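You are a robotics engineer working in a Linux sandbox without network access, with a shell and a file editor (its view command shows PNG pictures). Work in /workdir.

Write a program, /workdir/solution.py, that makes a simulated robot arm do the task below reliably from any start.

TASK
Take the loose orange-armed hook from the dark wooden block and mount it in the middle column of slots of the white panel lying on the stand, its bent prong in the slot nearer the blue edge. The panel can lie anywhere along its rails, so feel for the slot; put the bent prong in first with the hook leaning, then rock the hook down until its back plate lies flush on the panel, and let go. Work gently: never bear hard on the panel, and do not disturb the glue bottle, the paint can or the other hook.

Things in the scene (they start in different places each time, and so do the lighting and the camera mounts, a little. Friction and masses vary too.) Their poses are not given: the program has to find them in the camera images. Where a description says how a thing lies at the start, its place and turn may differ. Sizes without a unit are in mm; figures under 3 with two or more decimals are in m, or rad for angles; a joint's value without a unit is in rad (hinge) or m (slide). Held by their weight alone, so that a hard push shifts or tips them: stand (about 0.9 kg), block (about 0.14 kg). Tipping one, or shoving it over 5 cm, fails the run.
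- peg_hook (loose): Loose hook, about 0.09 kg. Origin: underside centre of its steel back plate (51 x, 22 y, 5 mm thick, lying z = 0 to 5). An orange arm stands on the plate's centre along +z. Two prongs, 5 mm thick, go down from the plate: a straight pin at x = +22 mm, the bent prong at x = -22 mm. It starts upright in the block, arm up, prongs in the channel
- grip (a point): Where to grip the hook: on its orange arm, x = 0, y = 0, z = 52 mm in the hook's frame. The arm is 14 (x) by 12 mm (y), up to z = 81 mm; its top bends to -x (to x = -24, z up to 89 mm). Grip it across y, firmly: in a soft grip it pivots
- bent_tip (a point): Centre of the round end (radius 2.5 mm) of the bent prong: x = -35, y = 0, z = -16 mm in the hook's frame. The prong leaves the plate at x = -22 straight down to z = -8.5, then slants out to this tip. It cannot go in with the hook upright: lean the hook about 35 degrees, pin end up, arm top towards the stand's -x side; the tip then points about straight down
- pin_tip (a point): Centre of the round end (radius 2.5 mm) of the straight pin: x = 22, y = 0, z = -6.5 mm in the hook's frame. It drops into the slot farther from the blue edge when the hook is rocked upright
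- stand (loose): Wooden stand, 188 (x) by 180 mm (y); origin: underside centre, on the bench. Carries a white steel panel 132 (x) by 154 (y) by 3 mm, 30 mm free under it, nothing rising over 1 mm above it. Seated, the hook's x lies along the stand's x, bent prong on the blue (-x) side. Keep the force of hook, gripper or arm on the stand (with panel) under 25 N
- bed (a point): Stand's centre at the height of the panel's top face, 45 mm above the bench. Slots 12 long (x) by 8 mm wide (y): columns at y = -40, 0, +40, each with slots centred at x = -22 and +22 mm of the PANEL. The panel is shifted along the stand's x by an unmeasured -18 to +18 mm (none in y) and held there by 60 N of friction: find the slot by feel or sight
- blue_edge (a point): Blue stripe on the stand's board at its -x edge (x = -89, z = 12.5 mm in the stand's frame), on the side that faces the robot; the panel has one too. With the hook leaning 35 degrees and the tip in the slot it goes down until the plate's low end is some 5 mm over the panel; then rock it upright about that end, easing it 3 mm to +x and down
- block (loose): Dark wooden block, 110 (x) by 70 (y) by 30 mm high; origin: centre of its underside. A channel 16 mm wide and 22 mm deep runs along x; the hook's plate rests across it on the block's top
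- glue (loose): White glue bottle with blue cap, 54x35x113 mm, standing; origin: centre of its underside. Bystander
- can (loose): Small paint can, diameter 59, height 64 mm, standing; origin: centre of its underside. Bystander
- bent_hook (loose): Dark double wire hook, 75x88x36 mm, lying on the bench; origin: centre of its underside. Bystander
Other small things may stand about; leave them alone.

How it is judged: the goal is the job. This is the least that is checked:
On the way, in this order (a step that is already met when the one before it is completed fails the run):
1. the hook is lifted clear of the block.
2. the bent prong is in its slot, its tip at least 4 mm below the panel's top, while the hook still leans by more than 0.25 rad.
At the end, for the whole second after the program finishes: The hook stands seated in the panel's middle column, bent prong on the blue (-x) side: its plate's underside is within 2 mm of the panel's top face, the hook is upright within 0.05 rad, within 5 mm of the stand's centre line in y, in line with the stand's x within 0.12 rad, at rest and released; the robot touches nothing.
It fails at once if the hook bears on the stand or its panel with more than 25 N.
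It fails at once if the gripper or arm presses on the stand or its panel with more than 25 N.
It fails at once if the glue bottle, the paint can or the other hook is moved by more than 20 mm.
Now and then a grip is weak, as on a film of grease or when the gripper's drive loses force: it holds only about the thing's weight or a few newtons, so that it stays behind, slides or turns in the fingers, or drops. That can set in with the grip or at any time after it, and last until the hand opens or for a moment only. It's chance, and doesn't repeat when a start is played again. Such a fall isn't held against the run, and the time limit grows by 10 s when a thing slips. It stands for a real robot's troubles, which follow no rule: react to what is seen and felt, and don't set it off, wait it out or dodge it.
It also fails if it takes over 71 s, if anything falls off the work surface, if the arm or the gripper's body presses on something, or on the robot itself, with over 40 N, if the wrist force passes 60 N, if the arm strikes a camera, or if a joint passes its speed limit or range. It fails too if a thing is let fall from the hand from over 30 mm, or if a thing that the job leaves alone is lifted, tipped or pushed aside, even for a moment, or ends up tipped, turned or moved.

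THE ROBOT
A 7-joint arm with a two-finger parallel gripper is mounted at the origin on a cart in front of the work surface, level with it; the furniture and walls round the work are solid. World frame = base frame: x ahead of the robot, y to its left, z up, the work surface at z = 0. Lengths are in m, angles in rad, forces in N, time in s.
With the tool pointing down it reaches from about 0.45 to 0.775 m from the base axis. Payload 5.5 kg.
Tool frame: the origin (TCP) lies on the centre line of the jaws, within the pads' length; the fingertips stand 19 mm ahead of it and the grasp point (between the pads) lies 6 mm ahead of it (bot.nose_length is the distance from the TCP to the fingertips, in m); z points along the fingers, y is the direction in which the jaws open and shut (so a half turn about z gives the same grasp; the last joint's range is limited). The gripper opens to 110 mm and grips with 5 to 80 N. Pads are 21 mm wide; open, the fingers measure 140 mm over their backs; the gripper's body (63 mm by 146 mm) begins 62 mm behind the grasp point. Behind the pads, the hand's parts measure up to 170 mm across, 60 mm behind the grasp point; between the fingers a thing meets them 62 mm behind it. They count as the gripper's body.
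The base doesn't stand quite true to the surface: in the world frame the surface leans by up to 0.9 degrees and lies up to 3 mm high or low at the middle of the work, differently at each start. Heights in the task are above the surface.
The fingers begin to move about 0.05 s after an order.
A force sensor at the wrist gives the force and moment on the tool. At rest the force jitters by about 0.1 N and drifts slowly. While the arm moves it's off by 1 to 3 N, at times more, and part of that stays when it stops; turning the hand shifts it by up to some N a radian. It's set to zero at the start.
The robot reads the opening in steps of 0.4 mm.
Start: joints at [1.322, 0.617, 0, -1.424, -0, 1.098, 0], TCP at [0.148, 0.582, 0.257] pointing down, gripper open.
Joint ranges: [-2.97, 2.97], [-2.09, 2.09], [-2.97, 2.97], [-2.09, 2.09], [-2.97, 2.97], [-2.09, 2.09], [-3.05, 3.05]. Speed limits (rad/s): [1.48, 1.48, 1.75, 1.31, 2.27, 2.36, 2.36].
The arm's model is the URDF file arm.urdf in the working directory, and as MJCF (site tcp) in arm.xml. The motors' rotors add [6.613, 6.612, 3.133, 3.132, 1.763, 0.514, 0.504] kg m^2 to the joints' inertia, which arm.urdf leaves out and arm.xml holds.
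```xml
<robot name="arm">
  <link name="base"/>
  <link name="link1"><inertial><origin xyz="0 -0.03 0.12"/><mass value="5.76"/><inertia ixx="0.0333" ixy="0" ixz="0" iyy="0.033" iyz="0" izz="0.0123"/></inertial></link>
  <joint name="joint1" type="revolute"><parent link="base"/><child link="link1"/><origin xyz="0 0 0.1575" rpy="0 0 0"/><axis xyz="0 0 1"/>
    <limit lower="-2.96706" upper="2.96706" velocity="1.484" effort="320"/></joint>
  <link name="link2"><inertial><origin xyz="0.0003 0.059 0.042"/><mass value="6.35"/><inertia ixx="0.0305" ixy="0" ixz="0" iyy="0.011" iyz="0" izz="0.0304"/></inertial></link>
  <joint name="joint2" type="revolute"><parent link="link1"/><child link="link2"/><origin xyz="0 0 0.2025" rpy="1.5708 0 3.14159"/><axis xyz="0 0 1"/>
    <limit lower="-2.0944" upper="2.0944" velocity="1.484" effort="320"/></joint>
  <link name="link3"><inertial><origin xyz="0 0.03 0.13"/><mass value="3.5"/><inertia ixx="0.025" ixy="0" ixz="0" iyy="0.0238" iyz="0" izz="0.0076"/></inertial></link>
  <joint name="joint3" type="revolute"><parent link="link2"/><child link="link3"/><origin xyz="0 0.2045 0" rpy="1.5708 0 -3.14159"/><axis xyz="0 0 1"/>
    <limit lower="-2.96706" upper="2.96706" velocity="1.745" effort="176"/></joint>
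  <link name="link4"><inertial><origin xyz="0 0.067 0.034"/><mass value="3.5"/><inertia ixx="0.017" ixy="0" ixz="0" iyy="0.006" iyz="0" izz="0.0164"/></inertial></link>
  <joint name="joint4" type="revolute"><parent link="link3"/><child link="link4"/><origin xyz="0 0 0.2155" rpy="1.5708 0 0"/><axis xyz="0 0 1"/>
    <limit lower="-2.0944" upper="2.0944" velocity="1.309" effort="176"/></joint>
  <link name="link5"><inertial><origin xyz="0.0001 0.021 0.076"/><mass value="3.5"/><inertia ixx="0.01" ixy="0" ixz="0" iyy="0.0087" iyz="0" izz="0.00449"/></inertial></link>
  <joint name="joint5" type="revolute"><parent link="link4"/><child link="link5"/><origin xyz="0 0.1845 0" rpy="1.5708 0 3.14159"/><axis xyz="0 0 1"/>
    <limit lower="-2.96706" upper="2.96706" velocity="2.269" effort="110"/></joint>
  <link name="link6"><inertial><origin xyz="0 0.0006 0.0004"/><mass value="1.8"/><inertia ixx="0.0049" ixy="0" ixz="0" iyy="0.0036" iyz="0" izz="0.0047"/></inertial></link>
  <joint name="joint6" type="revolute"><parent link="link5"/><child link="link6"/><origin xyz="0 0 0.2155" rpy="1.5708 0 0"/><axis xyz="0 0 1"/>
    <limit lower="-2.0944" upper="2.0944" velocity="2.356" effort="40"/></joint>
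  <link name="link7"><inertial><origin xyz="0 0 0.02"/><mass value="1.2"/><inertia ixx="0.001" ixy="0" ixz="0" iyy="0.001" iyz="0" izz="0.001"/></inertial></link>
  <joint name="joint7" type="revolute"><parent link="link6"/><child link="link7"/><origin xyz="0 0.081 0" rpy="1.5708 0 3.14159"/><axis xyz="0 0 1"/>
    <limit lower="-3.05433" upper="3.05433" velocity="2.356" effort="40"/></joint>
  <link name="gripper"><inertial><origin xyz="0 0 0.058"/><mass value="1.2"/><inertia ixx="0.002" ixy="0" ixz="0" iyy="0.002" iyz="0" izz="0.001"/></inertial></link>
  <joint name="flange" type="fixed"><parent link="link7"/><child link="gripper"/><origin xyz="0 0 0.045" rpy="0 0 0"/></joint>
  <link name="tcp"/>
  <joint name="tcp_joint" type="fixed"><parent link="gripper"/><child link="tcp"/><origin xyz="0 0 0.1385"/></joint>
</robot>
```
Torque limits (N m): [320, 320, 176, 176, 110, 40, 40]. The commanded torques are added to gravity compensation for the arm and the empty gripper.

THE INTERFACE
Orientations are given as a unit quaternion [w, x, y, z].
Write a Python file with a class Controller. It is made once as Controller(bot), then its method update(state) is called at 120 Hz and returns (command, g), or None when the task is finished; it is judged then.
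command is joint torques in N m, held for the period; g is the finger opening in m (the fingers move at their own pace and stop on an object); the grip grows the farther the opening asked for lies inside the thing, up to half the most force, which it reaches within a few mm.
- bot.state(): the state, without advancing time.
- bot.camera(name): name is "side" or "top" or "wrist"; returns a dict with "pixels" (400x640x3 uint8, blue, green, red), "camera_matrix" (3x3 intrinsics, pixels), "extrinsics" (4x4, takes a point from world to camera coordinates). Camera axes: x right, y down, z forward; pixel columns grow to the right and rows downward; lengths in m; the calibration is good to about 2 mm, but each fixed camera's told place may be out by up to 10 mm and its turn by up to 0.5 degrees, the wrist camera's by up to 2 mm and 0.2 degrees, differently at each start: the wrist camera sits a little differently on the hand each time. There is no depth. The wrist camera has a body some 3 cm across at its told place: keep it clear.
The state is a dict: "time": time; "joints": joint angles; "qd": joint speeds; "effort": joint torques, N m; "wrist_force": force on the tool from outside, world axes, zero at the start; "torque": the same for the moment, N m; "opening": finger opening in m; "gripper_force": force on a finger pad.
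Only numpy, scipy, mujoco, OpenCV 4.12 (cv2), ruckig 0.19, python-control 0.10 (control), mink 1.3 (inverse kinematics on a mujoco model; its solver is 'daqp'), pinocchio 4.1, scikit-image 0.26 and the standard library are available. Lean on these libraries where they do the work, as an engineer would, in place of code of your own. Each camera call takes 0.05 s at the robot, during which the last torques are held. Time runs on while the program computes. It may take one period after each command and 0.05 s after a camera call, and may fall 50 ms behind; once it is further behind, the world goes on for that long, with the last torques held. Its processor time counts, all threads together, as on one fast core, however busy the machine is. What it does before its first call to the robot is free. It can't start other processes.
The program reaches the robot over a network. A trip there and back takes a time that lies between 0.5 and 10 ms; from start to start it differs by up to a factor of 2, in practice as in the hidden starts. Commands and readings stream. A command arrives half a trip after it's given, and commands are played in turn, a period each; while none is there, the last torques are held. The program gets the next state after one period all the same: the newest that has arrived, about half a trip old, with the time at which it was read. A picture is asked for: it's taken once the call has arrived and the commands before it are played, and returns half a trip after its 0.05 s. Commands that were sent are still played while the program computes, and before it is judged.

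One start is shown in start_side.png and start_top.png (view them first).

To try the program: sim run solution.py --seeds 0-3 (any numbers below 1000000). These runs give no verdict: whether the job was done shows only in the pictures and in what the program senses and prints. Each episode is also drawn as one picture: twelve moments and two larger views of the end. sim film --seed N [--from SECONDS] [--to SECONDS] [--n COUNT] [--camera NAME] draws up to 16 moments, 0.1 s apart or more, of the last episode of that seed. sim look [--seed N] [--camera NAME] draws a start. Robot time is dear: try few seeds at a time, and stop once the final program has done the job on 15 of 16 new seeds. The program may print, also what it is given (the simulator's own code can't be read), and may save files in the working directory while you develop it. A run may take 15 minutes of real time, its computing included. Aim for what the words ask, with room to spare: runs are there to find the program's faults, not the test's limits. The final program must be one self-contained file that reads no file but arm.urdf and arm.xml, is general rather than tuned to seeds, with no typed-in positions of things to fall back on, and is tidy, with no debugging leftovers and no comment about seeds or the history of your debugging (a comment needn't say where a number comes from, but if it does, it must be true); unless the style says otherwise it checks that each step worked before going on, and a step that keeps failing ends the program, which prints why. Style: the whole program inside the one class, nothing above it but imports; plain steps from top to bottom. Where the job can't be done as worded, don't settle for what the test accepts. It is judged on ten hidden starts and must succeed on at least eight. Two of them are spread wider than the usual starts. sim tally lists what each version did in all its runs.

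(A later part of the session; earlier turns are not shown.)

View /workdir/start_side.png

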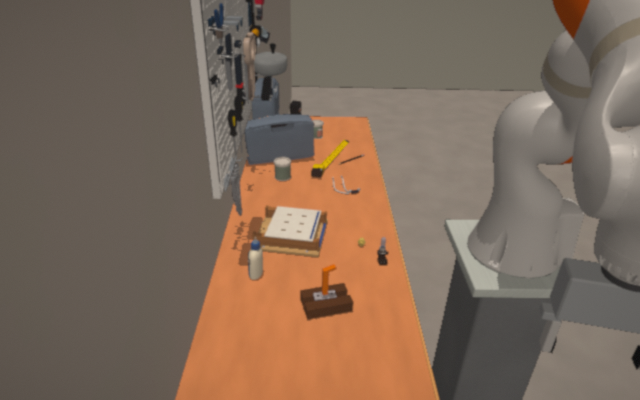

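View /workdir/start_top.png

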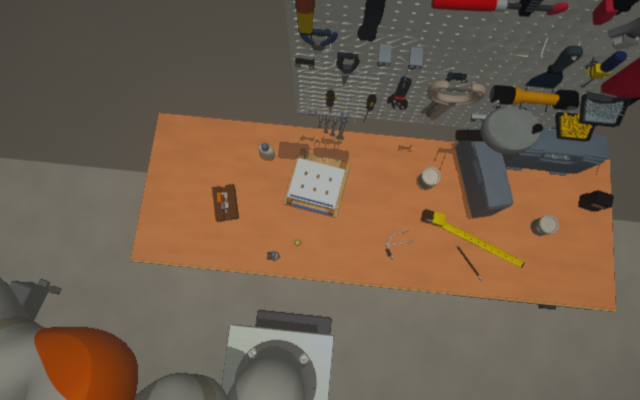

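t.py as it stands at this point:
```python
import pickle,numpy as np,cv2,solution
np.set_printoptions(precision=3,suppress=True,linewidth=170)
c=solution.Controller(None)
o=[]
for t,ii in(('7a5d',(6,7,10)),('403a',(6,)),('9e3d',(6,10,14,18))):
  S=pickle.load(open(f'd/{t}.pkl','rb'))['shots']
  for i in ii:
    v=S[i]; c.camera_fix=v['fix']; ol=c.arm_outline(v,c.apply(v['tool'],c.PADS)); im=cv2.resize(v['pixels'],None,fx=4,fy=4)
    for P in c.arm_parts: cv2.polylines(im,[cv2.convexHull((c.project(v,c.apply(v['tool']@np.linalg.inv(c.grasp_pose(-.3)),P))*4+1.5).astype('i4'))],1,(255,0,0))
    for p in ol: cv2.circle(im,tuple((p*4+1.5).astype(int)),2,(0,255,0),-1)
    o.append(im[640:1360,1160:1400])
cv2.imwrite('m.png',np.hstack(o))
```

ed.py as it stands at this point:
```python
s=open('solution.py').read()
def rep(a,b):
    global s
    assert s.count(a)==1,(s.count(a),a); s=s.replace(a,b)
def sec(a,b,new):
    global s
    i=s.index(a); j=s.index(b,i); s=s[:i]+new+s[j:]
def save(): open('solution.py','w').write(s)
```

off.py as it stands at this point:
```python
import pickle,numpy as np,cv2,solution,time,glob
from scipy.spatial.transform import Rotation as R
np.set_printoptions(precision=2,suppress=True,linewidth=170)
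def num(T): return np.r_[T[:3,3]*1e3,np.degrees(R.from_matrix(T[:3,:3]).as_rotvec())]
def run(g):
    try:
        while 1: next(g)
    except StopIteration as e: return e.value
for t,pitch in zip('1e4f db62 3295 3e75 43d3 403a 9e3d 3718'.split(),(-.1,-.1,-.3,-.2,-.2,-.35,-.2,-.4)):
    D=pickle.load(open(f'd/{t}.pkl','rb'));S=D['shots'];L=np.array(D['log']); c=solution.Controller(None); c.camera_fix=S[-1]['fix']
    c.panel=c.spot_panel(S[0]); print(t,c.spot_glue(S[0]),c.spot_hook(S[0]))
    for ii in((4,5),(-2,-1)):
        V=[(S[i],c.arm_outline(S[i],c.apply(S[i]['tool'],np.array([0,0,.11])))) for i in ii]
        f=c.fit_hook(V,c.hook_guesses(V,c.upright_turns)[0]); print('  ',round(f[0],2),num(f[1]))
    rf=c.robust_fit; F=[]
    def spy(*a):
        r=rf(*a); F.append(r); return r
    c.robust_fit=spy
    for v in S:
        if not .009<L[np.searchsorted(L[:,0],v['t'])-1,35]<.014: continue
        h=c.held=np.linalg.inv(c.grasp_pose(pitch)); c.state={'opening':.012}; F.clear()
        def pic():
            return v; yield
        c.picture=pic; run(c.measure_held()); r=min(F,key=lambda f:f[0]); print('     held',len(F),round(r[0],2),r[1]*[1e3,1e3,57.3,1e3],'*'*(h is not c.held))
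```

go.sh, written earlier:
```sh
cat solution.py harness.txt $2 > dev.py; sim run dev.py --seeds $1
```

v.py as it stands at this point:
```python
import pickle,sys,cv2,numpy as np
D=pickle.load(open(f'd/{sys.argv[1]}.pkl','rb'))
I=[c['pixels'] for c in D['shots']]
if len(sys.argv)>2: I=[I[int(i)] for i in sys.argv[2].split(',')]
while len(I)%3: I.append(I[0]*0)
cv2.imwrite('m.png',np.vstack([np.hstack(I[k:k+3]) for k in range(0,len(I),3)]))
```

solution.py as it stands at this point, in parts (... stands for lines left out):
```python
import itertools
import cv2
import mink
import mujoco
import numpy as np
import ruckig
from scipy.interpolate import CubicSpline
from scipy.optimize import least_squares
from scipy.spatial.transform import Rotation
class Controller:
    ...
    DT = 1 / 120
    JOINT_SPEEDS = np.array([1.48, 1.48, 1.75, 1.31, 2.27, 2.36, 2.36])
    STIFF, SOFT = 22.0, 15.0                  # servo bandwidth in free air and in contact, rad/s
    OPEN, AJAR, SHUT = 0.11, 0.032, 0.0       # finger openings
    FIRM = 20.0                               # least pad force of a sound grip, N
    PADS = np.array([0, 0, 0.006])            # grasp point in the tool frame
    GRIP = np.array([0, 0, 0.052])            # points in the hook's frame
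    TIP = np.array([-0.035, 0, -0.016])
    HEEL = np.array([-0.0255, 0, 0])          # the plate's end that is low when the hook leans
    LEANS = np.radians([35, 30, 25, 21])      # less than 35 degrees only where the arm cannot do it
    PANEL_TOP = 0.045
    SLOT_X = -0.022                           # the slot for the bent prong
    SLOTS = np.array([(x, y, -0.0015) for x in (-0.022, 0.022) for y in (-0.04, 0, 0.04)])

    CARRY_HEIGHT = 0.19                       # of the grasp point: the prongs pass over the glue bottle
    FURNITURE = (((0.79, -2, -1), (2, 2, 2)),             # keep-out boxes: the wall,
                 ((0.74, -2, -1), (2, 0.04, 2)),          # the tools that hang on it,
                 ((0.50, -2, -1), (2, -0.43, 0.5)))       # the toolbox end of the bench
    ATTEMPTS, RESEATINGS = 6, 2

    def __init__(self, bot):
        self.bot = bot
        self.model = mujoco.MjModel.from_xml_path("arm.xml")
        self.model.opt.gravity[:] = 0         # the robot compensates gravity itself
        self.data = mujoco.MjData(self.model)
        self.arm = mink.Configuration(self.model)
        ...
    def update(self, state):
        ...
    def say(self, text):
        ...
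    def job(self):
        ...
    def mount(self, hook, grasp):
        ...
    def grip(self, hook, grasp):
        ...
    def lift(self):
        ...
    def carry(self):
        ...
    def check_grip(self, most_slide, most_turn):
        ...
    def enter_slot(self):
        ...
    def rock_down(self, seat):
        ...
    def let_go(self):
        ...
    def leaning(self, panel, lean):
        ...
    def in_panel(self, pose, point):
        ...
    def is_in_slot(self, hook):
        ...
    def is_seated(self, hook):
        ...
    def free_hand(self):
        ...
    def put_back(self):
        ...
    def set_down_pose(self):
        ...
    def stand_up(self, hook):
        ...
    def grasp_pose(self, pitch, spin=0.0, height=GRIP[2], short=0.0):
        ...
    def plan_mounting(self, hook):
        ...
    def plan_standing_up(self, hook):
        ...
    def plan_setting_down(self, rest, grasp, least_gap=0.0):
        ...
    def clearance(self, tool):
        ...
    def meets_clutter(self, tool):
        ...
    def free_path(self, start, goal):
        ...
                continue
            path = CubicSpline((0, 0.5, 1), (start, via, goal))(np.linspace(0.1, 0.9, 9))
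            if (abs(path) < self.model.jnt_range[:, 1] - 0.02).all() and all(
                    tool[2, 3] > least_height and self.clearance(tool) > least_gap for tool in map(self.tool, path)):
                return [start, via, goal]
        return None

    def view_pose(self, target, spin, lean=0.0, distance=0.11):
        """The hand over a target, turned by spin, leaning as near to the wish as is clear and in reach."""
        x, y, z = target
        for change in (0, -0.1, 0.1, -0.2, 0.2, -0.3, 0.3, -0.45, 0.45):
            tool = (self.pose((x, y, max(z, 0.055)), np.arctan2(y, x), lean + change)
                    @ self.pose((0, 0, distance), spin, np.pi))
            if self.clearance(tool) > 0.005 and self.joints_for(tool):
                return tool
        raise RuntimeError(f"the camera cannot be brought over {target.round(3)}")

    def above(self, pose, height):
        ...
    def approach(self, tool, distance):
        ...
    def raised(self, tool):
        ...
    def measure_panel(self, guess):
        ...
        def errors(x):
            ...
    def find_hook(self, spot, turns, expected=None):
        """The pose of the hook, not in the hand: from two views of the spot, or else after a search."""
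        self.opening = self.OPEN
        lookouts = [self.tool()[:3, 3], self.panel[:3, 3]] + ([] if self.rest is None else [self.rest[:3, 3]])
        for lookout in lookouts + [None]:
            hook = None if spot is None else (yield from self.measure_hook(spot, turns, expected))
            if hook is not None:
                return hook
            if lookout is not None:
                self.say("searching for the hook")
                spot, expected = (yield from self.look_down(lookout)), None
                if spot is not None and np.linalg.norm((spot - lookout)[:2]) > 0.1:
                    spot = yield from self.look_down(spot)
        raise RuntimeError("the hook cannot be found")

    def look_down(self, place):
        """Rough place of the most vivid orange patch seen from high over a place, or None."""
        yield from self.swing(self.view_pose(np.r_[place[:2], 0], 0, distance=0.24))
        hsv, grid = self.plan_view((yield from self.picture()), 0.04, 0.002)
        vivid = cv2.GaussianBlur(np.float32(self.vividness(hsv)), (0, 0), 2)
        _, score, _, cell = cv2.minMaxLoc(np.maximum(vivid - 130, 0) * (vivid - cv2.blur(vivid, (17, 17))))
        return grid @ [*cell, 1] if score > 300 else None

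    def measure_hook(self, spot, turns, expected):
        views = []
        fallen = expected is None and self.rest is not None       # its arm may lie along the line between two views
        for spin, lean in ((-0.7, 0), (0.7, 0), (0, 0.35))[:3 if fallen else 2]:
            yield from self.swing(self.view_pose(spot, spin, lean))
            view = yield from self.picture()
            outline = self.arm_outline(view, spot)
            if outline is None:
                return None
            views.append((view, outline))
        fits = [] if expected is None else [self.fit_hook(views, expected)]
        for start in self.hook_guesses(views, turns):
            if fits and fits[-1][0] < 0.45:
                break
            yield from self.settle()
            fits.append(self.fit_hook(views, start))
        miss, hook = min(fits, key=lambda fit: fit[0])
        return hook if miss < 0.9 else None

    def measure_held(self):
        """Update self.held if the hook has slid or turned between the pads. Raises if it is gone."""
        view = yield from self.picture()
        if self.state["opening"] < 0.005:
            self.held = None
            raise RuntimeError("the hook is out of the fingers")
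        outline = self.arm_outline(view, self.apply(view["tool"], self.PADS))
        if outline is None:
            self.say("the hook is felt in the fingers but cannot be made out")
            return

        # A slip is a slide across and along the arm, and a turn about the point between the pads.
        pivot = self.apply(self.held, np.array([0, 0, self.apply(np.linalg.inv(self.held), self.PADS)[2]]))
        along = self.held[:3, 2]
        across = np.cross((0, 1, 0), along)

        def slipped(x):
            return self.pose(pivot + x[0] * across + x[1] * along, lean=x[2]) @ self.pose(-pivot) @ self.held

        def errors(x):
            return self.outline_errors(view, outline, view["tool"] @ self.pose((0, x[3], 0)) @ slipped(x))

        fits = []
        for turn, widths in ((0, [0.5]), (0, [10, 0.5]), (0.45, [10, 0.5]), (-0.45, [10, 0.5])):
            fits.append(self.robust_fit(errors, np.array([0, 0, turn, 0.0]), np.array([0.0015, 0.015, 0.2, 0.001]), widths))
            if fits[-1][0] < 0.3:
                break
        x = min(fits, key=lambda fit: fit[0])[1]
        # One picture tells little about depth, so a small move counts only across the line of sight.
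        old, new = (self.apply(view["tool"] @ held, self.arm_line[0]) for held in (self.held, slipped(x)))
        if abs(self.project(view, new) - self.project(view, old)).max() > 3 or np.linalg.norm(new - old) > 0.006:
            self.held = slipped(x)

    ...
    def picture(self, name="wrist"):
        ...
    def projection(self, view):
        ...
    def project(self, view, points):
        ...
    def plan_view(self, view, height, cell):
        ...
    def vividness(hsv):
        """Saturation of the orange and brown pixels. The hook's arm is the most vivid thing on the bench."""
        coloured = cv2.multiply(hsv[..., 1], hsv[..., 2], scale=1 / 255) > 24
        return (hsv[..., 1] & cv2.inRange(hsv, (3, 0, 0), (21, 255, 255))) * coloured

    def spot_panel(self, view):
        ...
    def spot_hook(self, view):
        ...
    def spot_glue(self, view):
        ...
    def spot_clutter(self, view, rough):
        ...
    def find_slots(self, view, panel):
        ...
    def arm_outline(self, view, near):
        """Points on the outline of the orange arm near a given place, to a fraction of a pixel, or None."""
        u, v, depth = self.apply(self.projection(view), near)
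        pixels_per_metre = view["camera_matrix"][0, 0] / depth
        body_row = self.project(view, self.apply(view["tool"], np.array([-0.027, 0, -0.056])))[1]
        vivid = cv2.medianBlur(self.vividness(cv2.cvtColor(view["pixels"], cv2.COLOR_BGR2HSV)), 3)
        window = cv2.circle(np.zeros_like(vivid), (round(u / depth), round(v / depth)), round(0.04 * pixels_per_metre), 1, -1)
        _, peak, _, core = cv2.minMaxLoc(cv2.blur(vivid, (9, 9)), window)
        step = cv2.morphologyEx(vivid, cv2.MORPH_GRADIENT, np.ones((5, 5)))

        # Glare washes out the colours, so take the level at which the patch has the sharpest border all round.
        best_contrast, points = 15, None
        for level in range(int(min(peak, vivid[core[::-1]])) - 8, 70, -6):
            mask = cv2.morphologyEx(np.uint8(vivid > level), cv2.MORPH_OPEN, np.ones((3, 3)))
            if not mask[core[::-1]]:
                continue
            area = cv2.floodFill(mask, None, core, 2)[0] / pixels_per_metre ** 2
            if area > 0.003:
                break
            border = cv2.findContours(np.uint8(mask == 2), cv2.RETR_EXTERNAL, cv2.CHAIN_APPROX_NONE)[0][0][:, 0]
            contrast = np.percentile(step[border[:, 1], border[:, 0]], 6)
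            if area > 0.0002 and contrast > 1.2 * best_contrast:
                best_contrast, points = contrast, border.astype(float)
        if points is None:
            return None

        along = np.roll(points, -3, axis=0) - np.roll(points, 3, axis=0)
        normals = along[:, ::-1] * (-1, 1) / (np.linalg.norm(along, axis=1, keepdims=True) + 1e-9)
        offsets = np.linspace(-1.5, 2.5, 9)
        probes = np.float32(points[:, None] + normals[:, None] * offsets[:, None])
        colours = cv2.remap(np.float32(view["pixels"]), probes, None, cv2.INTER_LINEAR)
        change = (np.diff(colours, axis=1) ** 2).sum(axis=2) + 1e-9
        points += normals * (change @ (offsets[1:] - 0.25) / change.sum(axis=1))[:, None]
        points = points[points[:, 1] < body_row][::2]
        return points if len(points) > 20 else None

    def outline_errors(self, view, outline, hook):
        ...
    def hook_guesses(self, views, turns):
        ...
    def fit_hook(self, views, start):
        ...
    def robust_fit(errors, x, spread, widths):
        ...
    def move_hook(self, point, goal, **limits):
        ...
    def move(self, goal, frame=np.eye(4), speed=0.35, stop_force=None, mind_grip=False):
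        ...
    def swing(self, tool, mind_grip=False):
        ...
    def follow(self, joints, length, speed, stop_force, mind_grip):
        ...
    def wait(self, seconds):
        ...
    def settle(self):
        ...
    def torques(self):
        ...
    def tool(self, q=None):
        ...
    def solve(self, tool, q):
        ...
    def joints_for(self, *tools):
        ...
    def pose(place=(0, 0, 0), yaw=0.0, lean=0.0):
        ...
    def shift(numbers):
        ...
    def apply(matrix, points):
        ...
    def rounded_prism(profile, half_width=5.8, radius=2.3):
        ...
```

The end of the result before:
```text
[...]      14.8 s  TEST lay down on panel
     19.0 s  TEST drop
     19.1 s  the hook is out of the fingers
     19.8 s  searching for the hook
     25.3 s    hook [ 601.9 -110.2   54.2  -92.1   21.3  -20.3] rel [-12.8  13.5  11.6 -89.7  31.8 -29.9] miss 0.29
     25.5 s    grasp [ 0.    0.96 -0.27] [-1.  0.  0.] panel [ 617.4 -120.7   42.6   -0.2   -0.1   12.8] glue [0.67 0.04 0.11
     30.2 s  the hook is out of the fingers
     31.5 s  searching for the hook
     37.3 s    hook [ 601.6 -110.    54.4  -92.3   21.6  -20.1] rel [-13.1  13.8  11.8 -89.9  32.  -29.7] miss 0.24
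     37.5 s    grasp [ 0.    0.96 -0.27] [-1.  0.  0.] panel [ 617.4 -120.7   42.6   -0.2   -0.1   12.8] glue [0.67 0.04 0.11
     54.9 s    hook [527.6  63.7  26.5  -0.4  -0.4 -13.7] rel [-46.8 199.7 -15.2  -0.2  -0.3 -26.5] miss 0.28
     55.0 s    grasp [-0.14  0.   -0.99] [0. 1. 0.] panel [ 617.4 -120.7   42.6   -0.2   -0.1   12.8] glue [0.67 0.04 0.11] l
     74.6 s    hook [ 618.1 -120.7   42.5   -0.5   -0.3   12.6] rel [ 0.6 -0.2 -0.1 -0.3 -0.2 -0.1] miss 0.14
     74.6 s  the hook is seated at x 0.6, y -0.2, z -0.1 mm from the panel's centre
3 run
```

```bash
cd /workdir; md5sum solution.py; sim run solution.py --seeds 300-307 | grep -v -e drawn -e printed | sed 's/(forces smoothed.*limit)//'
```

```text
5808049a5e95ef82ae63fbc189ef8a16  solution.py
seed 300: ran (31.27 s, 0.57 s of it while the program computed)
  peaks : {'wrist_N': 5.43, 'joint_speed': 0.65}
     11.3 s  the arm's reach allows a lean of only 25 degrees
     29.9 s  the hook is seated at x 0.5, y -0.1, z 0.2 mm from the panel's centre
seed 301: ran (68.25 s, 1.32 s of it while the program computed)
  peaks : {'wrist_N': 19.89, 'joint_speed': 0.65}
     15.6 s  the hook slipped in the fingers by 59 mm and 0.41 rad
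     67.0 s  giving up: the arm has no free way to [0.612 0.159 0.188]
seed 302: ran (31.1 s, 0.55 s of it while the program computed)
  peaks : {'wrist_N': 3.9, 'joint_speed': 0.65}
     29.7 s  the hook is seated at x 0.3, y -0.1, z 0.4 mm from the panel's centre
seed 303: ran (30.97 s, 0.53 s of it while the program computed)
  peaks : {'wrist_N': 4.45, 'joint_speed': 0.65}
     29.6 s  the hook is seated at x 0.7, y -0.2, z 0.3 mm from the panel's centre
seed 304: ran (31.01 s, 0.58 s of it while the program computed)
  peaks : {'wrist_N': 3.27, 'joint_speed': 0.65}
     29.5 s  the hook is seated at x 0.7, y 0.0, z 0.4 mm from the panel's centre
seed 305: ran (32.32 s, 0.5 s of it while the program computed)
  peaks : {'wrist_N': 4.58, 'joint_speed': 0.65}
     30.9 s  the hook is seated at x 0.3, y 0.0, z 0.3 mm from the panel's centre
seed 306: ran (30.0 s, 0.54 s of it while the program computed)
  peaks : {'wrist_N': 5.52, 'joint_speed': 0.65}
     10.5 s  the arm's reach allows a lean of only 25 degrees
     28.6 s  the hook is seated at x 0.5, y -0.2, z 0.2 mm from the panel's centre
seed 307: ran (29.3 s, 0.56 s of it while the program computed)
  peaks : {'wrist_N': 3.35, 'joint_speed': 0.65}
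     27.9 s  the hook is seated at x 0.5, y 0.1, z 0.3 mm from the panel's centre
8 run
```

```bash
cd /workdir; cp $(ls -t pics/film_*_301.png | head -1) f.png; sim film --seed 301 --from 12.5 --to 24 --n 16 --camera wrist; cp $(ls -t pics/part* | head -1) m.png
```

View /workdir/m.png

View /workdir/f.png

```text
picture: /workdir/pics/part_3_301.png
```

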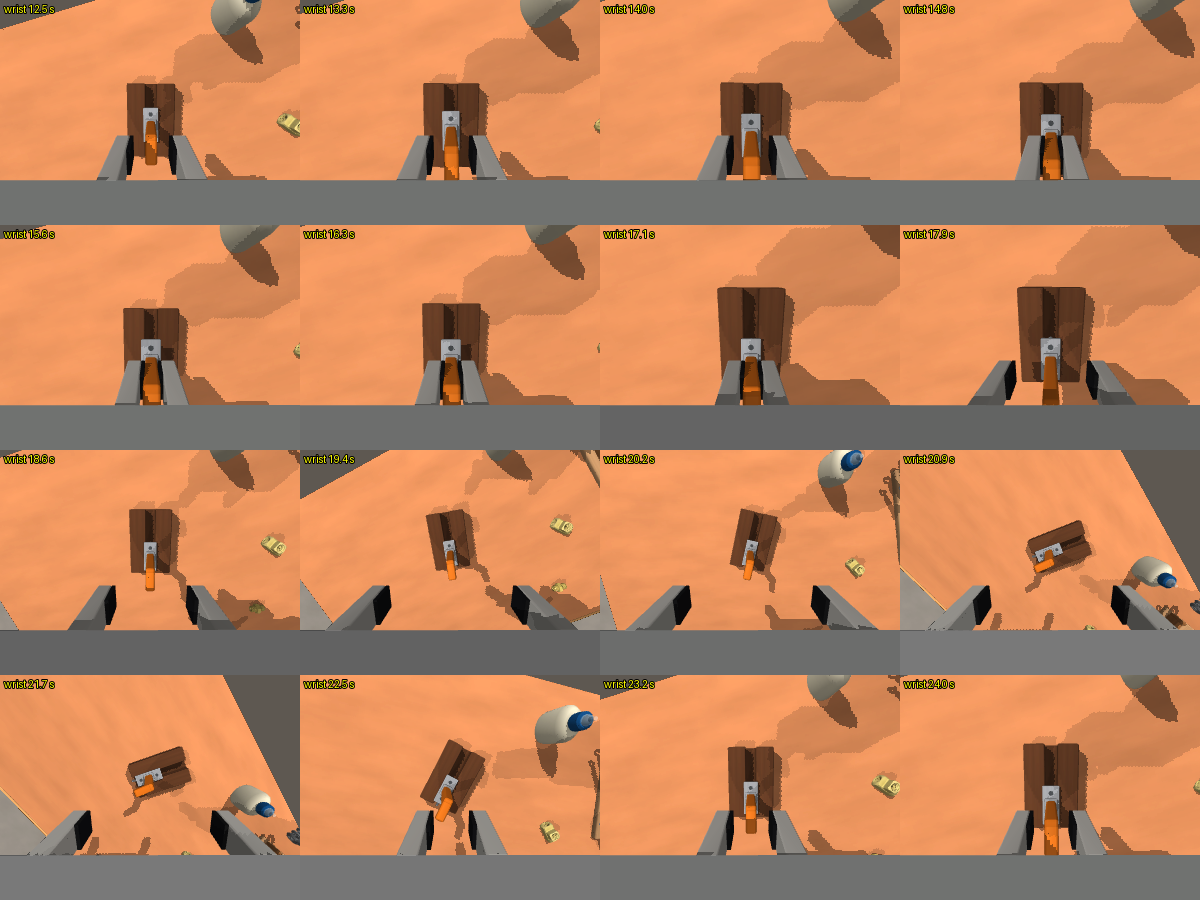

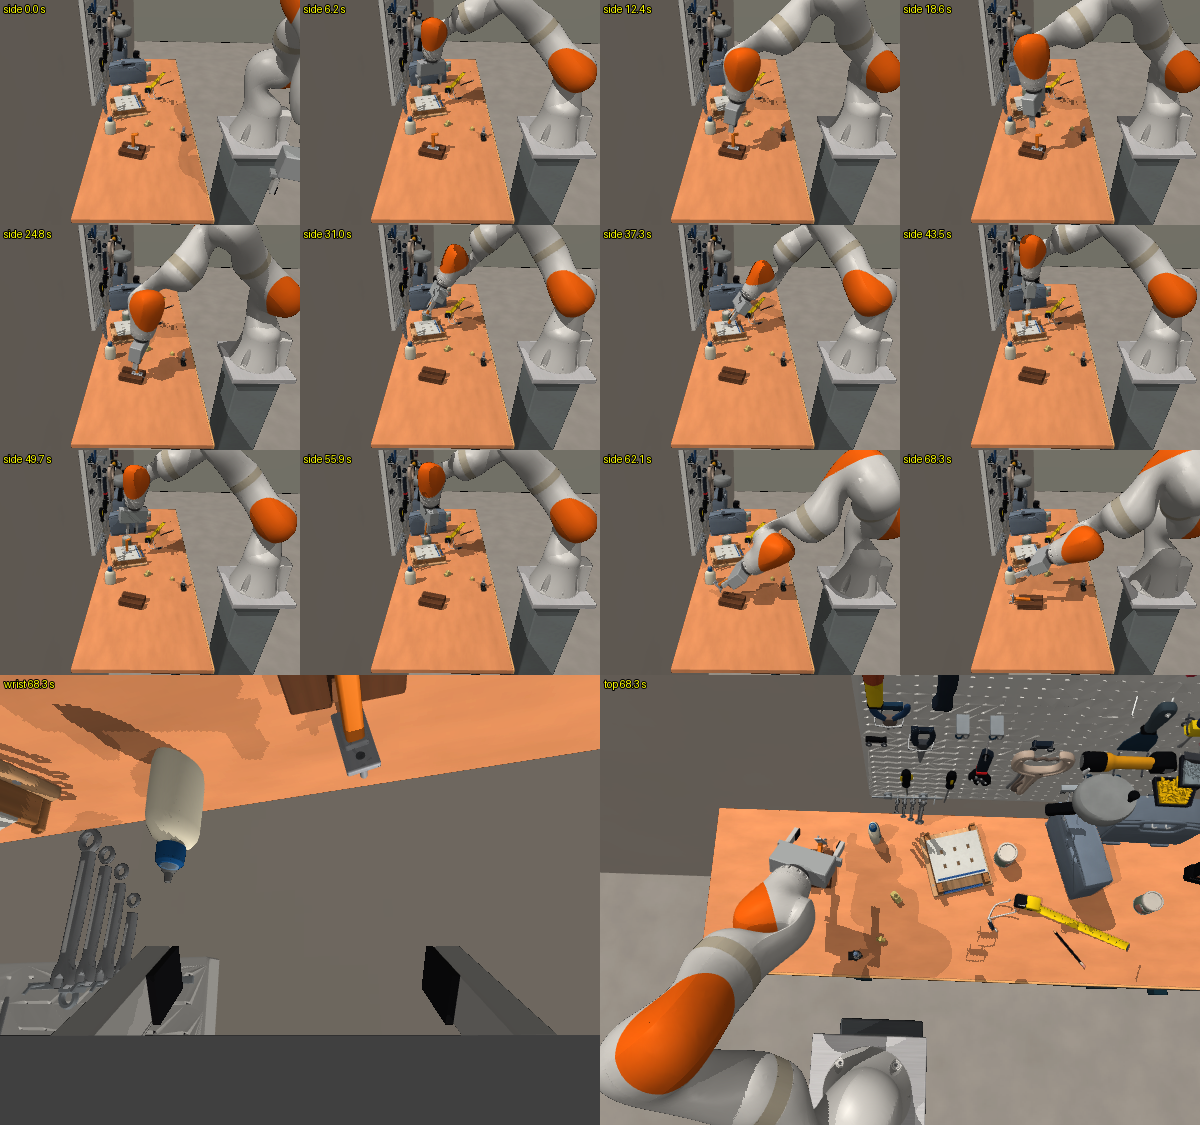

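```bash
cd /workdir; sed -i 's/if r is None and s.tag: pickle/if (r is None or len(s.log)%1200==0) and s.tag: pickle/' harness.txt; sed -i 's/ or len(s.log)%1200==0//' harness.txt; cat > stop2.txt <<'E'
    _u=update
    def update(s,st):
        if st['time']>53: s.steps=iter(())
        return s._u(st)
E
sh go.sh 301 stop2.txt | tee o.txt | cut -c1-170; cat > t.py <<'E'
import pickle,numpy as np,cv2,solution,sys
c=solution.Controller(None); D=pickle.load(open(f'd/{sys.argv[1]}.pkl','rb'));S=D['shots'];L=np.array(D['log']);o=[]
for v in S[4:]:
    held=L[np.searchsorted(L[:,0],v['t'])-1,35]<.014
    c.camera_fix=v['fix']; ol=c.arm_outline(v,c.apply(v['tool'],c.PADS if held else np.array([0,0,.11]))); im=cv2.resize(v['pixels'],None,fx=3,fy=3)
    for p in ol if ol is not None else []: cv2.circle(im,tuple((p*3+1).astype(int)),1,(0,255,0),-1)
    im=im[450:1020,800:1120].copy(); cv2.putText(im,'%.1f'%v['t'],(5,20),0,.7,(255,255,255),2); o.append(im)
while len(o)%6:o.append(o[0]*0)
cv2.imwrite('m.png',np.vstack([np.hstack(o[k:k+6]) for k in range(0,len(o),6)]))
E
python t.py $(grep tag o.txt | awk '{print $2}')
```

View /workdir/m.png

```text
seed 301: ran (38.73 s, 1.12 s of it while the program computed)
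  peaks (forces smoothed over 0.04 s; joint_speed as a share of its limit): {'wrist_N': 4.7, 'joint_speed': 0.65}
  printed:
    tag cf86
     10.5 s    hook [610.4 158.8  26.1   0.    0.6 -15.5] rel [ 43.5 379.4 -14.7   0.1  -0.  -30.3] miss 0.77
     10.8 s    grasp [ 0.14  0.   -0.99] [0. 1. 0.] panel [ 665.1 -219.2   40.2    0.1    0.6   14.8] glue [0.72 0.   0.11] lean 0.6108652381980153
     37.4 s    hook [ 665.4 -218.6   41.2   -0.     0.4   14.6] rel [ 0.4  0.5  0.9 -0.1 -0.2 -0.1] miss 1.88
     37.4 s  the hook is seated at x 0.4, y 0.5, z 0.9 mm from the panel's centre
seed 301 drawn, picture: /workdir/pics/film_78_301.png
1 run
```

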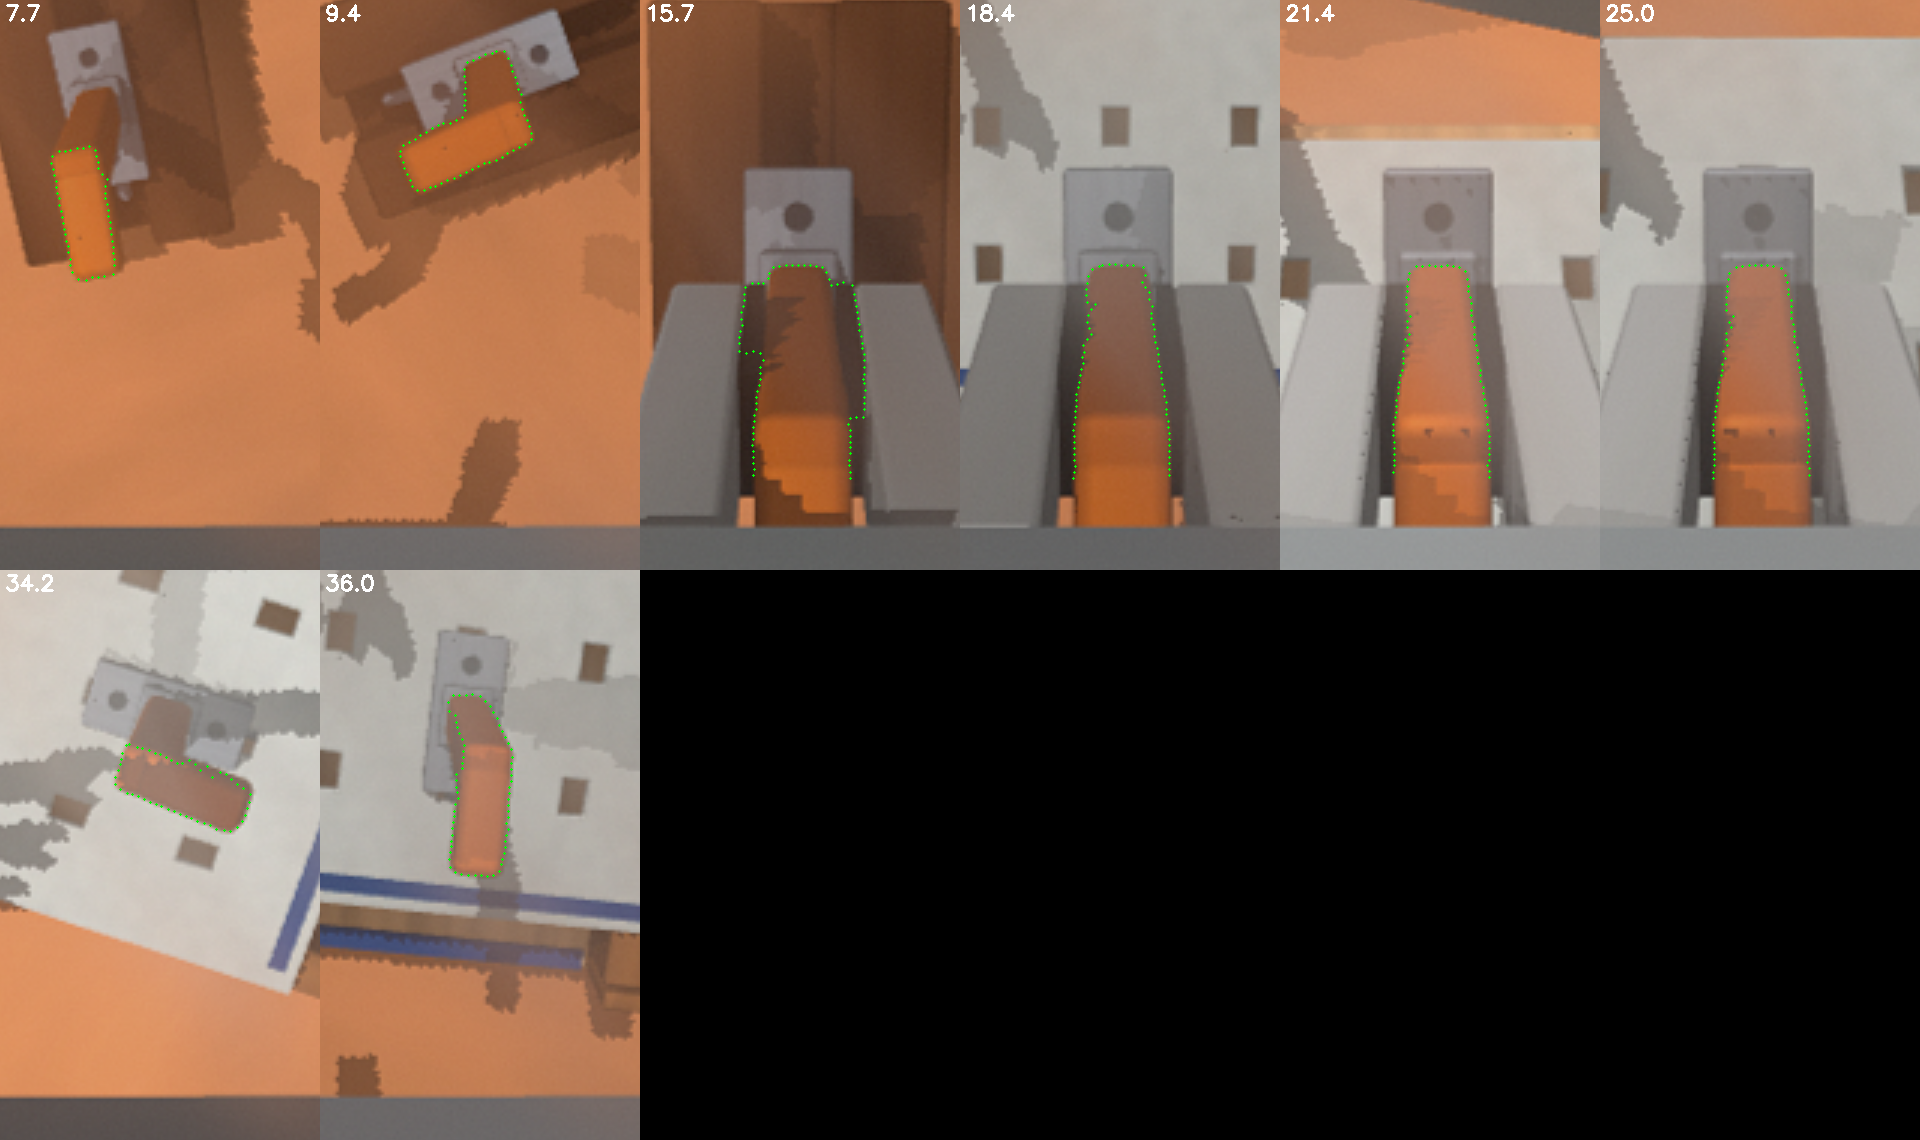

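```bash
cd /workdir; python - <<'E'
from ed import *
rep("    ATTEMPTS, RESEATINGS = 6, 2\n","""    CLEAN_FIT, FAIR_FIT = 0.45, 0.95          # mean distance of the arm's outline from the model's, pixels
    ATTEMPTS, RESEATINGS = 6, 2
    LAST_SEARCH = 52.0                        # s; a hook found later could not be mounted in time
""")
sec("    def measure_hook(","    def measure_held",'''    def measure_hook(self, spot, turns, expected):
        """The hook's pose, or None. If the fit is poor, look again through another part of the lens."""
        fallen = expected is None and self.rest is not None       # its arm may lie along the line between two views
        stations = [(-0.7, 0), (0.7, 0), (0, 0.35)][:3 if fallen else 2]
        fits = [(self.FAIR_FIT, None)]
        for aside, order in (((0, 0), stations), ((0.04, 0.055), stations[::-1])):
            views = []
            for spin, lean in order:
                yield from self.swing(self.view_pose(spot, spin, lean, aside=aside))
                view = yield from self.picture()
                outline = self.arm_outline(view, spot)
                if outline is not None:
                    views.append((view, outline))
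            if len(views) < 2:
                continue
            for start in ([] if expected is None else [expected]) + self.hook_guesses(views, turns):
                miss, hook = self.fit_hook(views, start)
                if miss < self.CLEAN_FIT:
                    return hook
                surprise = 0 if expected is None or start is expected else 0.35
                fits.append((miss + surprise, hook))
                yield from self.settle()
        return min(fits, key=lambda fit: fit[0])[1]

''')
rep("def view_pose(self, target, spin, lean=0.0, distance=0.11):","def view_pose(self, target, spin, lean=0.0, distance=0.11, aside=(0, 0)):")
rep("@ self.pose((0, 0, distance), spin, np.pi))","@ self.pose((0, 0, distance), spin, np.pi) @ self.pose((*aside, 0)))")
rep("[:12]","[:6]")
rep("            if lookout is not None:\n","            if lookout is not None and self.state[\"time\"] < self.LAST_SEARCH:\n")
sec("        for lookout in lookouts + [None]:","    def look_down",'''        while True:
            hook = None if spot is None else (yield from self.measure_hook(spot, turns, expected))
            if hook is not None:
                return hook
            if not lookouts or self.state["time"] > self.LAST_SEARCH:
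                raise RuntimeError("the hook cannot be made out")
            self.say("searching for the hook")
            lookout = lookouts.pop(0)
            spot = yield from self.look_down(lookout)
            if spot is not None and np.linalg.norm((spot - lookout)[:2]) > 0.1:
                spot = yield from self.look_down(spot)

''')
rep("        x = min(fits, key=lambda fit: fit[0])[1]\n","        miss, x = min(fits, key=lambda fit: fit[0])\n        if miss > self.CLEAN_FIT:\n            self.say(\"the hook is felt in the fingers but cannot be made out\")\n            return\n")
rep("- 8, 70, -6)","- 8, 40, -6)")
save()
E
grep -n "def measure_held" -A42 solution.py; python t.py cf86; python off.py | tr -s ' ' | awk '$1=="held"{printf "%s%s ",$3,($NF=="*"?"*":"");next}{printf "\n%s ",$1}'; python off2.py | cut -c1-120
```

View /workdir/m.png

```text
502:    def measure_held(self):
503-        """Update self.held if the hook has slid or turned between the pads. Raises if it is gone."""
504-        view = yield from self.picture()
505-        if self.state["opening"] < 0.005:
506-            self.held = None
507-            raise RuntimeError("the hook is out of the fingers")
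508-        outline = self.arm_outline(view, self.apply(view["tool"], self.PADS))
509-        if outline is None:
510-            self.say("the hook is felt in the fingers but cannot be made out")
511-            return
512-
513-        # A slip is a slide across and along the arm, and a turn about the point between the pads.
514-        pivot = self.apply(self.held, np.array([0, 0, self.apply(np.linalg.inv(self.held), self.PADS)[2]]))
515-        along = self.held[:3, 2]
516-        across = np.cross((0, 1, 0), along)
517-
518-        def slipped(x):
519-            return self.pose(pivot + x[0] * across + x[1] * along, lean=x[2]) @ self.pose(-pivot) @ self.held
520-
521-        def errors(x):
522-            return self.outline_errors(view, outline, view["tool"] @ self.pose((0, x[3], 0)) @ slipped(x))
523-
524-        fits = []
525-        for turn, widths in ((0, [0.5]), (0, [10, 0.5]), (0.45, [10, 0.5]), (-0.45, [10, 0.5])):
526-            fits.append(self.robust_fit(errors, np.array([0, 0, turn, 0.0]), np.array([0.0015, 0.015, 0.2, 0.001]), widths))
527-            if fits[-1][0] < 0.3:
528-                break
529-        miss, x = min(fits, key=lambda fit: fit[0])
530-        if miss > self.CLEAN_FIT:
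531-            self.say("the hook is felt in the fingers but cannot be made out")
532-            return
533-        # One picture tells little about depth, so a small move counts only across the line of sight.
534-        old, new = (self.apply(view["tool"] @ held, self.arm_line[0]) for held in (self.held, slipped(x)))
535-        if abs(self.project(view, new) - self.project(view, old)).max() > 3 or np.linalg.norm(new - old) > 0.006:
536-            self.held = slipped(x)
537-
538-    # ----------------------------------------------------------------------- vision
539-
540-    def picture(self, name="wrist"):
541-        yield from self.wait(0.12)
542-        yield from self.settle()
543-        return dict(self.bot.camera(name), name=name, tool=self.tool(self.state["joints"]))
544-

1e4f 
0.24 
0.17 0.24 0.24 0.26 0.33 0.42 0.25 0.26 
db62 
0.35 
0.16 0.24 0.25 0.27 0.28 0.28 0.29 0.27 
3295 
0.22 
0.13 0.21 0.21 0.21 0.23 0.2 0.21 0.21 
3e75 
0.29 
0.14 0.21 0.21 0.22 0.21 0.23 0.21 0.21 
43d3 
0.29 
0.14 0.24* b5cf [0.31 0.31 0.31 0.31 0.51 0.31] [576.74 -10.69  11.58  93.05   0.08  -1.79] 0.7176482677459717
7a5d [0.51 0.51 1.17 0.51 1.45 0.51] [598.83 249.14  30.93   0.17   0.32 -17.66] 0.7743678092956543
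Traceback (most recent call last):
  File "/workdir/off.py", line 24, in <module>
    c.picture=pic; run(c.measure_held()); r=min(F,key=lambda f:f[0]); print('     held',len(F),round(r[0],2),r[1]*[1e3,1e3,57.3,1e3],'*'*(h is not c.held))
                   ~~~^^^^^^^^^^^^^^^^^^
  File "/workdir/off.py", line 7, in run
    while 1: next(g)
             ~~~~^^^
  File "/workdir/solution.py", line 531, in measure_held
    self.say("the hook is felt in the fingers but cannot be made out")
    ~~~~~~~~^^^^^^^^^^^^^^^^^^^^^^^^^^^^^^^^^^^^^^^^^^^^^^^^^^^^^^^^^^
  File "/workdir/solution.py", line 102, in say
    print(f"{self.state['time']:5.1f} s  {text}")
             ~~~~~~~~~~^^^^^^^^
KeyError: 'time'
Traceback (most recent call last):
  File "/workdir/off2.py", line 24, in <module>
    c.robust_fit=spy; c.picture=pic; run(c.measure_held()); r=min(G,key=lambda f:f[0]); print('   ',len(G),round(r[0],2),r[1]*[1e3,1e3,57.3,1e3],c.held is not h0)
                                     ~~~^^^^^^^^^^^^^^^^^^
  File "/workdir/off2.py", line 7, in run
    while 1: next(g)
             ~~~~^^^
  File "/workdir/solution.py", line 531, in measure_held
    self.say("the hook is felt in the fingers but cannot be made out")
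    ~~~~~~~~^^^^^^^^^^^^^^^^^^^^^^^^^^^^^^^^^^^^^^^^^^^^^^^^^^^^^^^^^^
  File "/workdir/solution.py", line 102, in say
    print(f"{self.state['time']:5.1f} s  {text}")
             ~~~~~~~~~~^^^^^^^^
KeyError: 'time'
```

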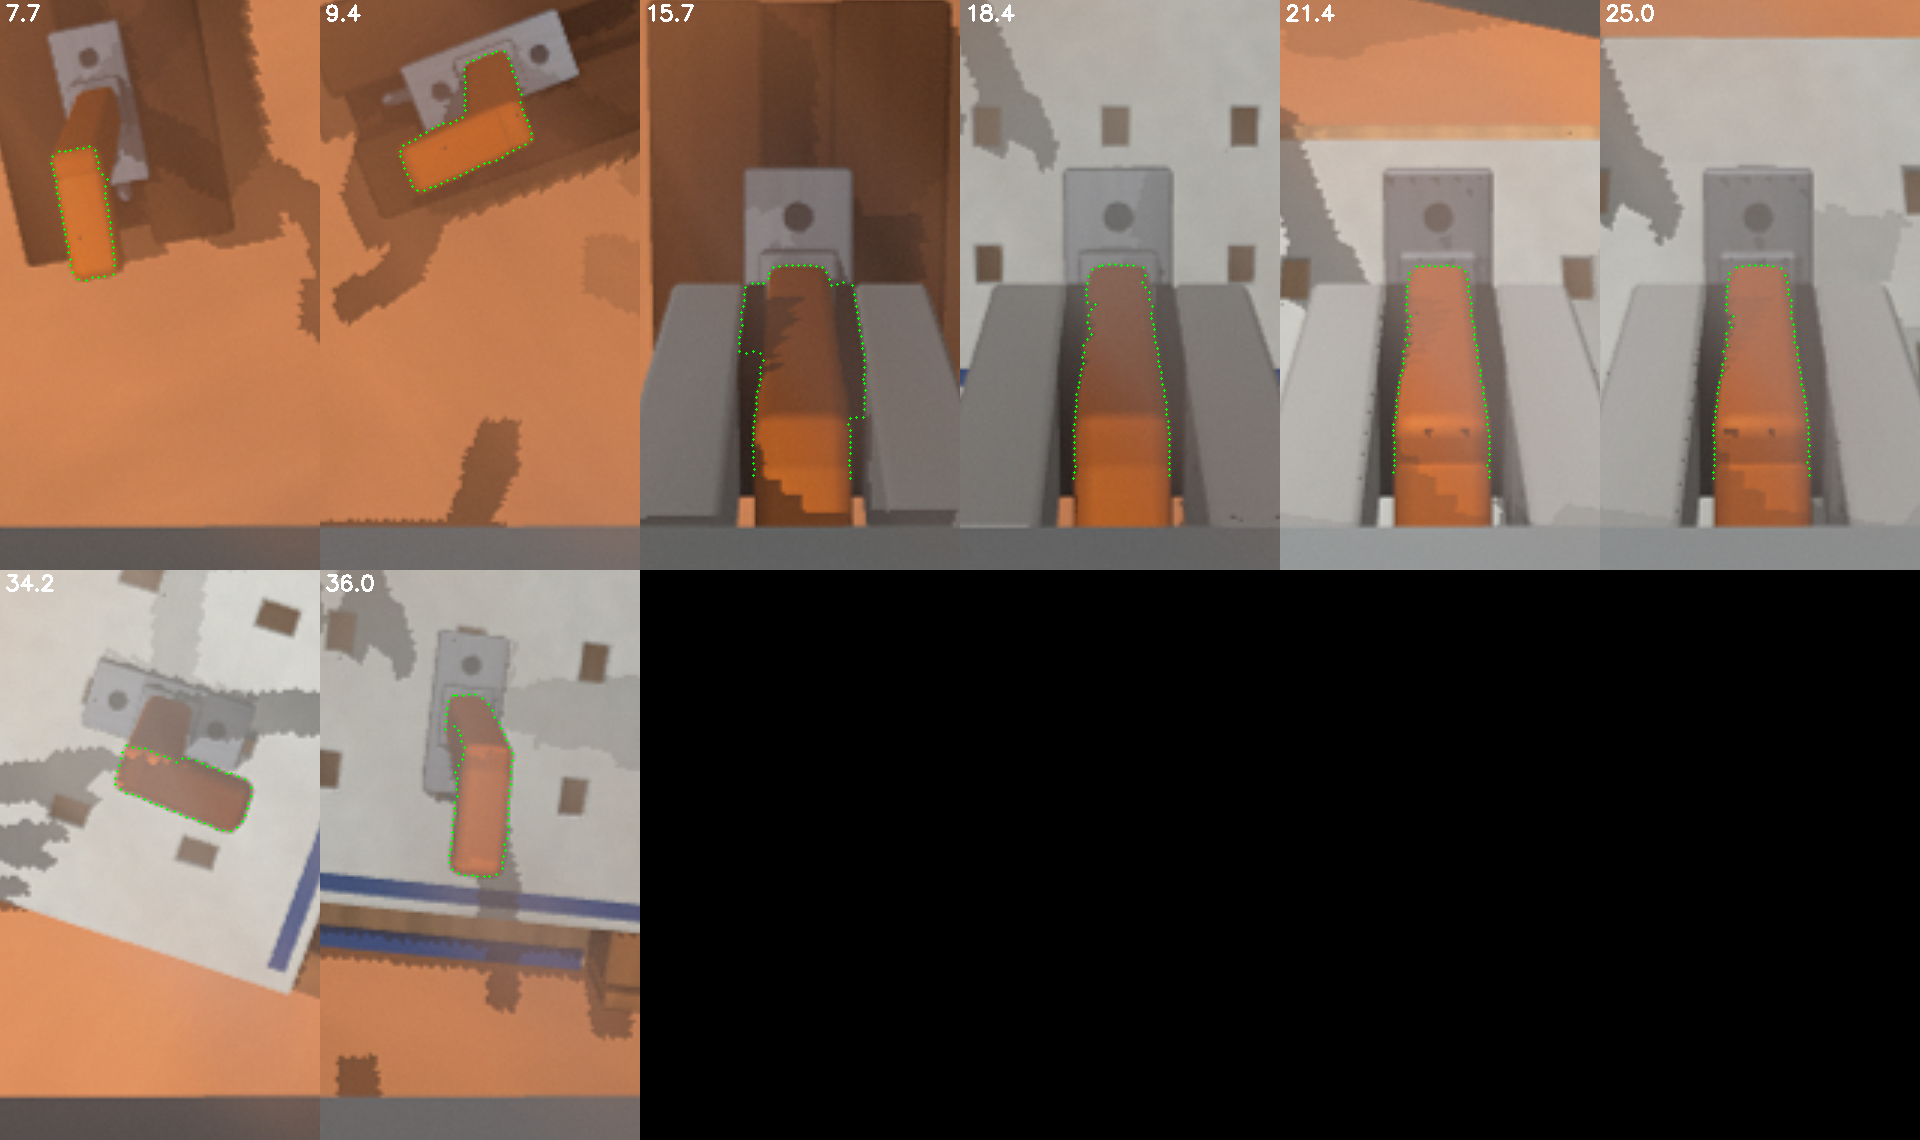

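```bash
cd /workdir; python - <<'E'
import pickle,cv2
S=pickle.load(open('d/cf86.pkl','rb'))['shots']; im=S[-2]['pixels']; print(im[198:202,319:323].reshape(-1,3).tolist(),cv2.cvtColor(im,cv2.COLOR_BGR2HSV)[198:202,319:323].reshape(-1,3).tolist())
from ed import *
rep("cv2.inRange(hsv, (3, 0, 0), (21, 255, 255))","cv2.inRange(hsv, (0, 0, 0), (21, 255, 255))")
rep('''        if miss > self.CLEAN_FIT:
            self.say("the hook is felt in the fingers but cannot be made out")
            return
''','''        if miss > self.CLEAN_FIT:
            self.say("the hook is felt in the fingers but is seen poorly")
            return

''')
save()
E
sh go.sh 301,4,15 | grep -v drawn | cut -c1-125
```

```text
[[110, 120, 139], [110, 120, 139], [108, 119, 138], [109, 117, 137], [110, 121, 140], [109, 117, 137], [107, 117, 136], [107, 117, 137], [109, 119, 138], [109, 118, 139], [108, 118, 138], [107, 117, 137], [108, 120, 138], [108, 118, 139], [105, 116, 135], [106, 116, 136]] [[10, 53, 139], [10, 53, 139], [11, 55, 138], [9, 52, 137], [11, 55, 140], [9, 52, 137], [10, 54, 136], [10, 56, 137], [10, 54, 138], [9, 55, 139], [10, 55, 138], [10, 56, 137], [12, 55, 138], [10, 57, 139], [11, 57, 135], [10, 56, 136]]
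seed 301: ran (40.28 s, 0.94 s of it while the program computed)
  peaks (forces smoothed over 0.04 s; joint_speed as a share of its limit): {'wrist_N': 4.84, 'joint_speed': 0.65}
  printed:
    tag cf86
      9.7 s    hook [610.4 158.7  26.1  -0.1   0.5 -15. ] rel [ 43.3 379.3 -14.9  -0.1   0.  -29.7] miss 0.42
     10.0 s    grasp [ 0.14  0.   -0.99] [0. 1. 0.] panel [ 665.1 -219.2   40.2    0.1    0.5   14.7] glue [0.72 0.   0.11] l
     14.8 s  the hook is felt in the fingers but is seen poorly
     38.9 s    hook [ 664.8 -217.8   40.1    0.3    0.7   15.1] rel [ 0.   1.5 -0.1  0.2  0.2  0.3] miss 0.22
     38.9 s  the hook is seated at x 0.0, y 1.5, z -0.1 mm from the panel's centre
seed 4: ran (42.52 s, 0.57 s of it while the program computed)
  peaks (forces smoothed over 0.04 s; joint_speed as a share of its limit): {'wrist_N': 4.82, 'joint_speed': 0.65}
  printed:
    tag 8b63
      9.3 s    hook [522.3 275.8  31.7   0.    0.6  15.7] rel [-43.4 342.3 -15.1   0.    0.1  10.6] miss 0.33
     10.1 s    grasp [-0.18  0.   -0.98] [0. 1. 0.] panel [595.8 -61.3  46.8  -0.1   0.5   5.1] glue [ 0.73 -0.    0.11] lean
     14.5 s  the grip went weak
     20.9 s    hook [522.4 275.8  31.7   0.1   0.5  15.9] rel [-43.3 342.3 -15.1   0.1  -0.   10.8] miss 0.35
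     21.6 s    grasp [-0.18  0.   -0.98] [0. 1. 0.] panel [595.8 -61.3  46.8  -0.1   0.5   5.1] glue [ 0.73 -0.    0.11] lean
     41.1 s    hook [596.3 -61.6  47.   -0.1   0.5   5. ] rel [ 0.5 -0.3  0.2 -0.1  0.  -0. ] miss 0.15
     41.1 s  the hook is seated at x 0.5, y -0.3, z 0.2 mm from the panel's centre
seed 15: ran (30.03 s, 0.57 s of it while the program computed)
  peaks (forces smoothed over 0.04 s; joint_speed as a share of its limit): {'wrist_N': 4.34, 'joint_speed': 0.65}
  printed:
    tag 403a
      8.8 s    hook [ 518.5 -152.2   26.1    0.6    0.1   -3.2] rel [  66.8 -296.9  -16.8    0.2    0.    12.4] miss 0.24
      9.7 s    grasp [-0.33  0.   -0.94] [0. 1. 0.] panel [534.1 151.6  44.7   0.3   0.1 -15.6] glue [0.67 0.04 0.11] lean 0.
     28.6 s    hook [534.7 151.6  45.1   0.6  -0.2 -15.4] rel [ 0.6  0.1  0.4  0.3 -0.2  0.2] miss 0.18
     28.6 s  the hook is seated at x 0.6, y 0.1, z 0.4 mm from the panel's centre
3 run
```

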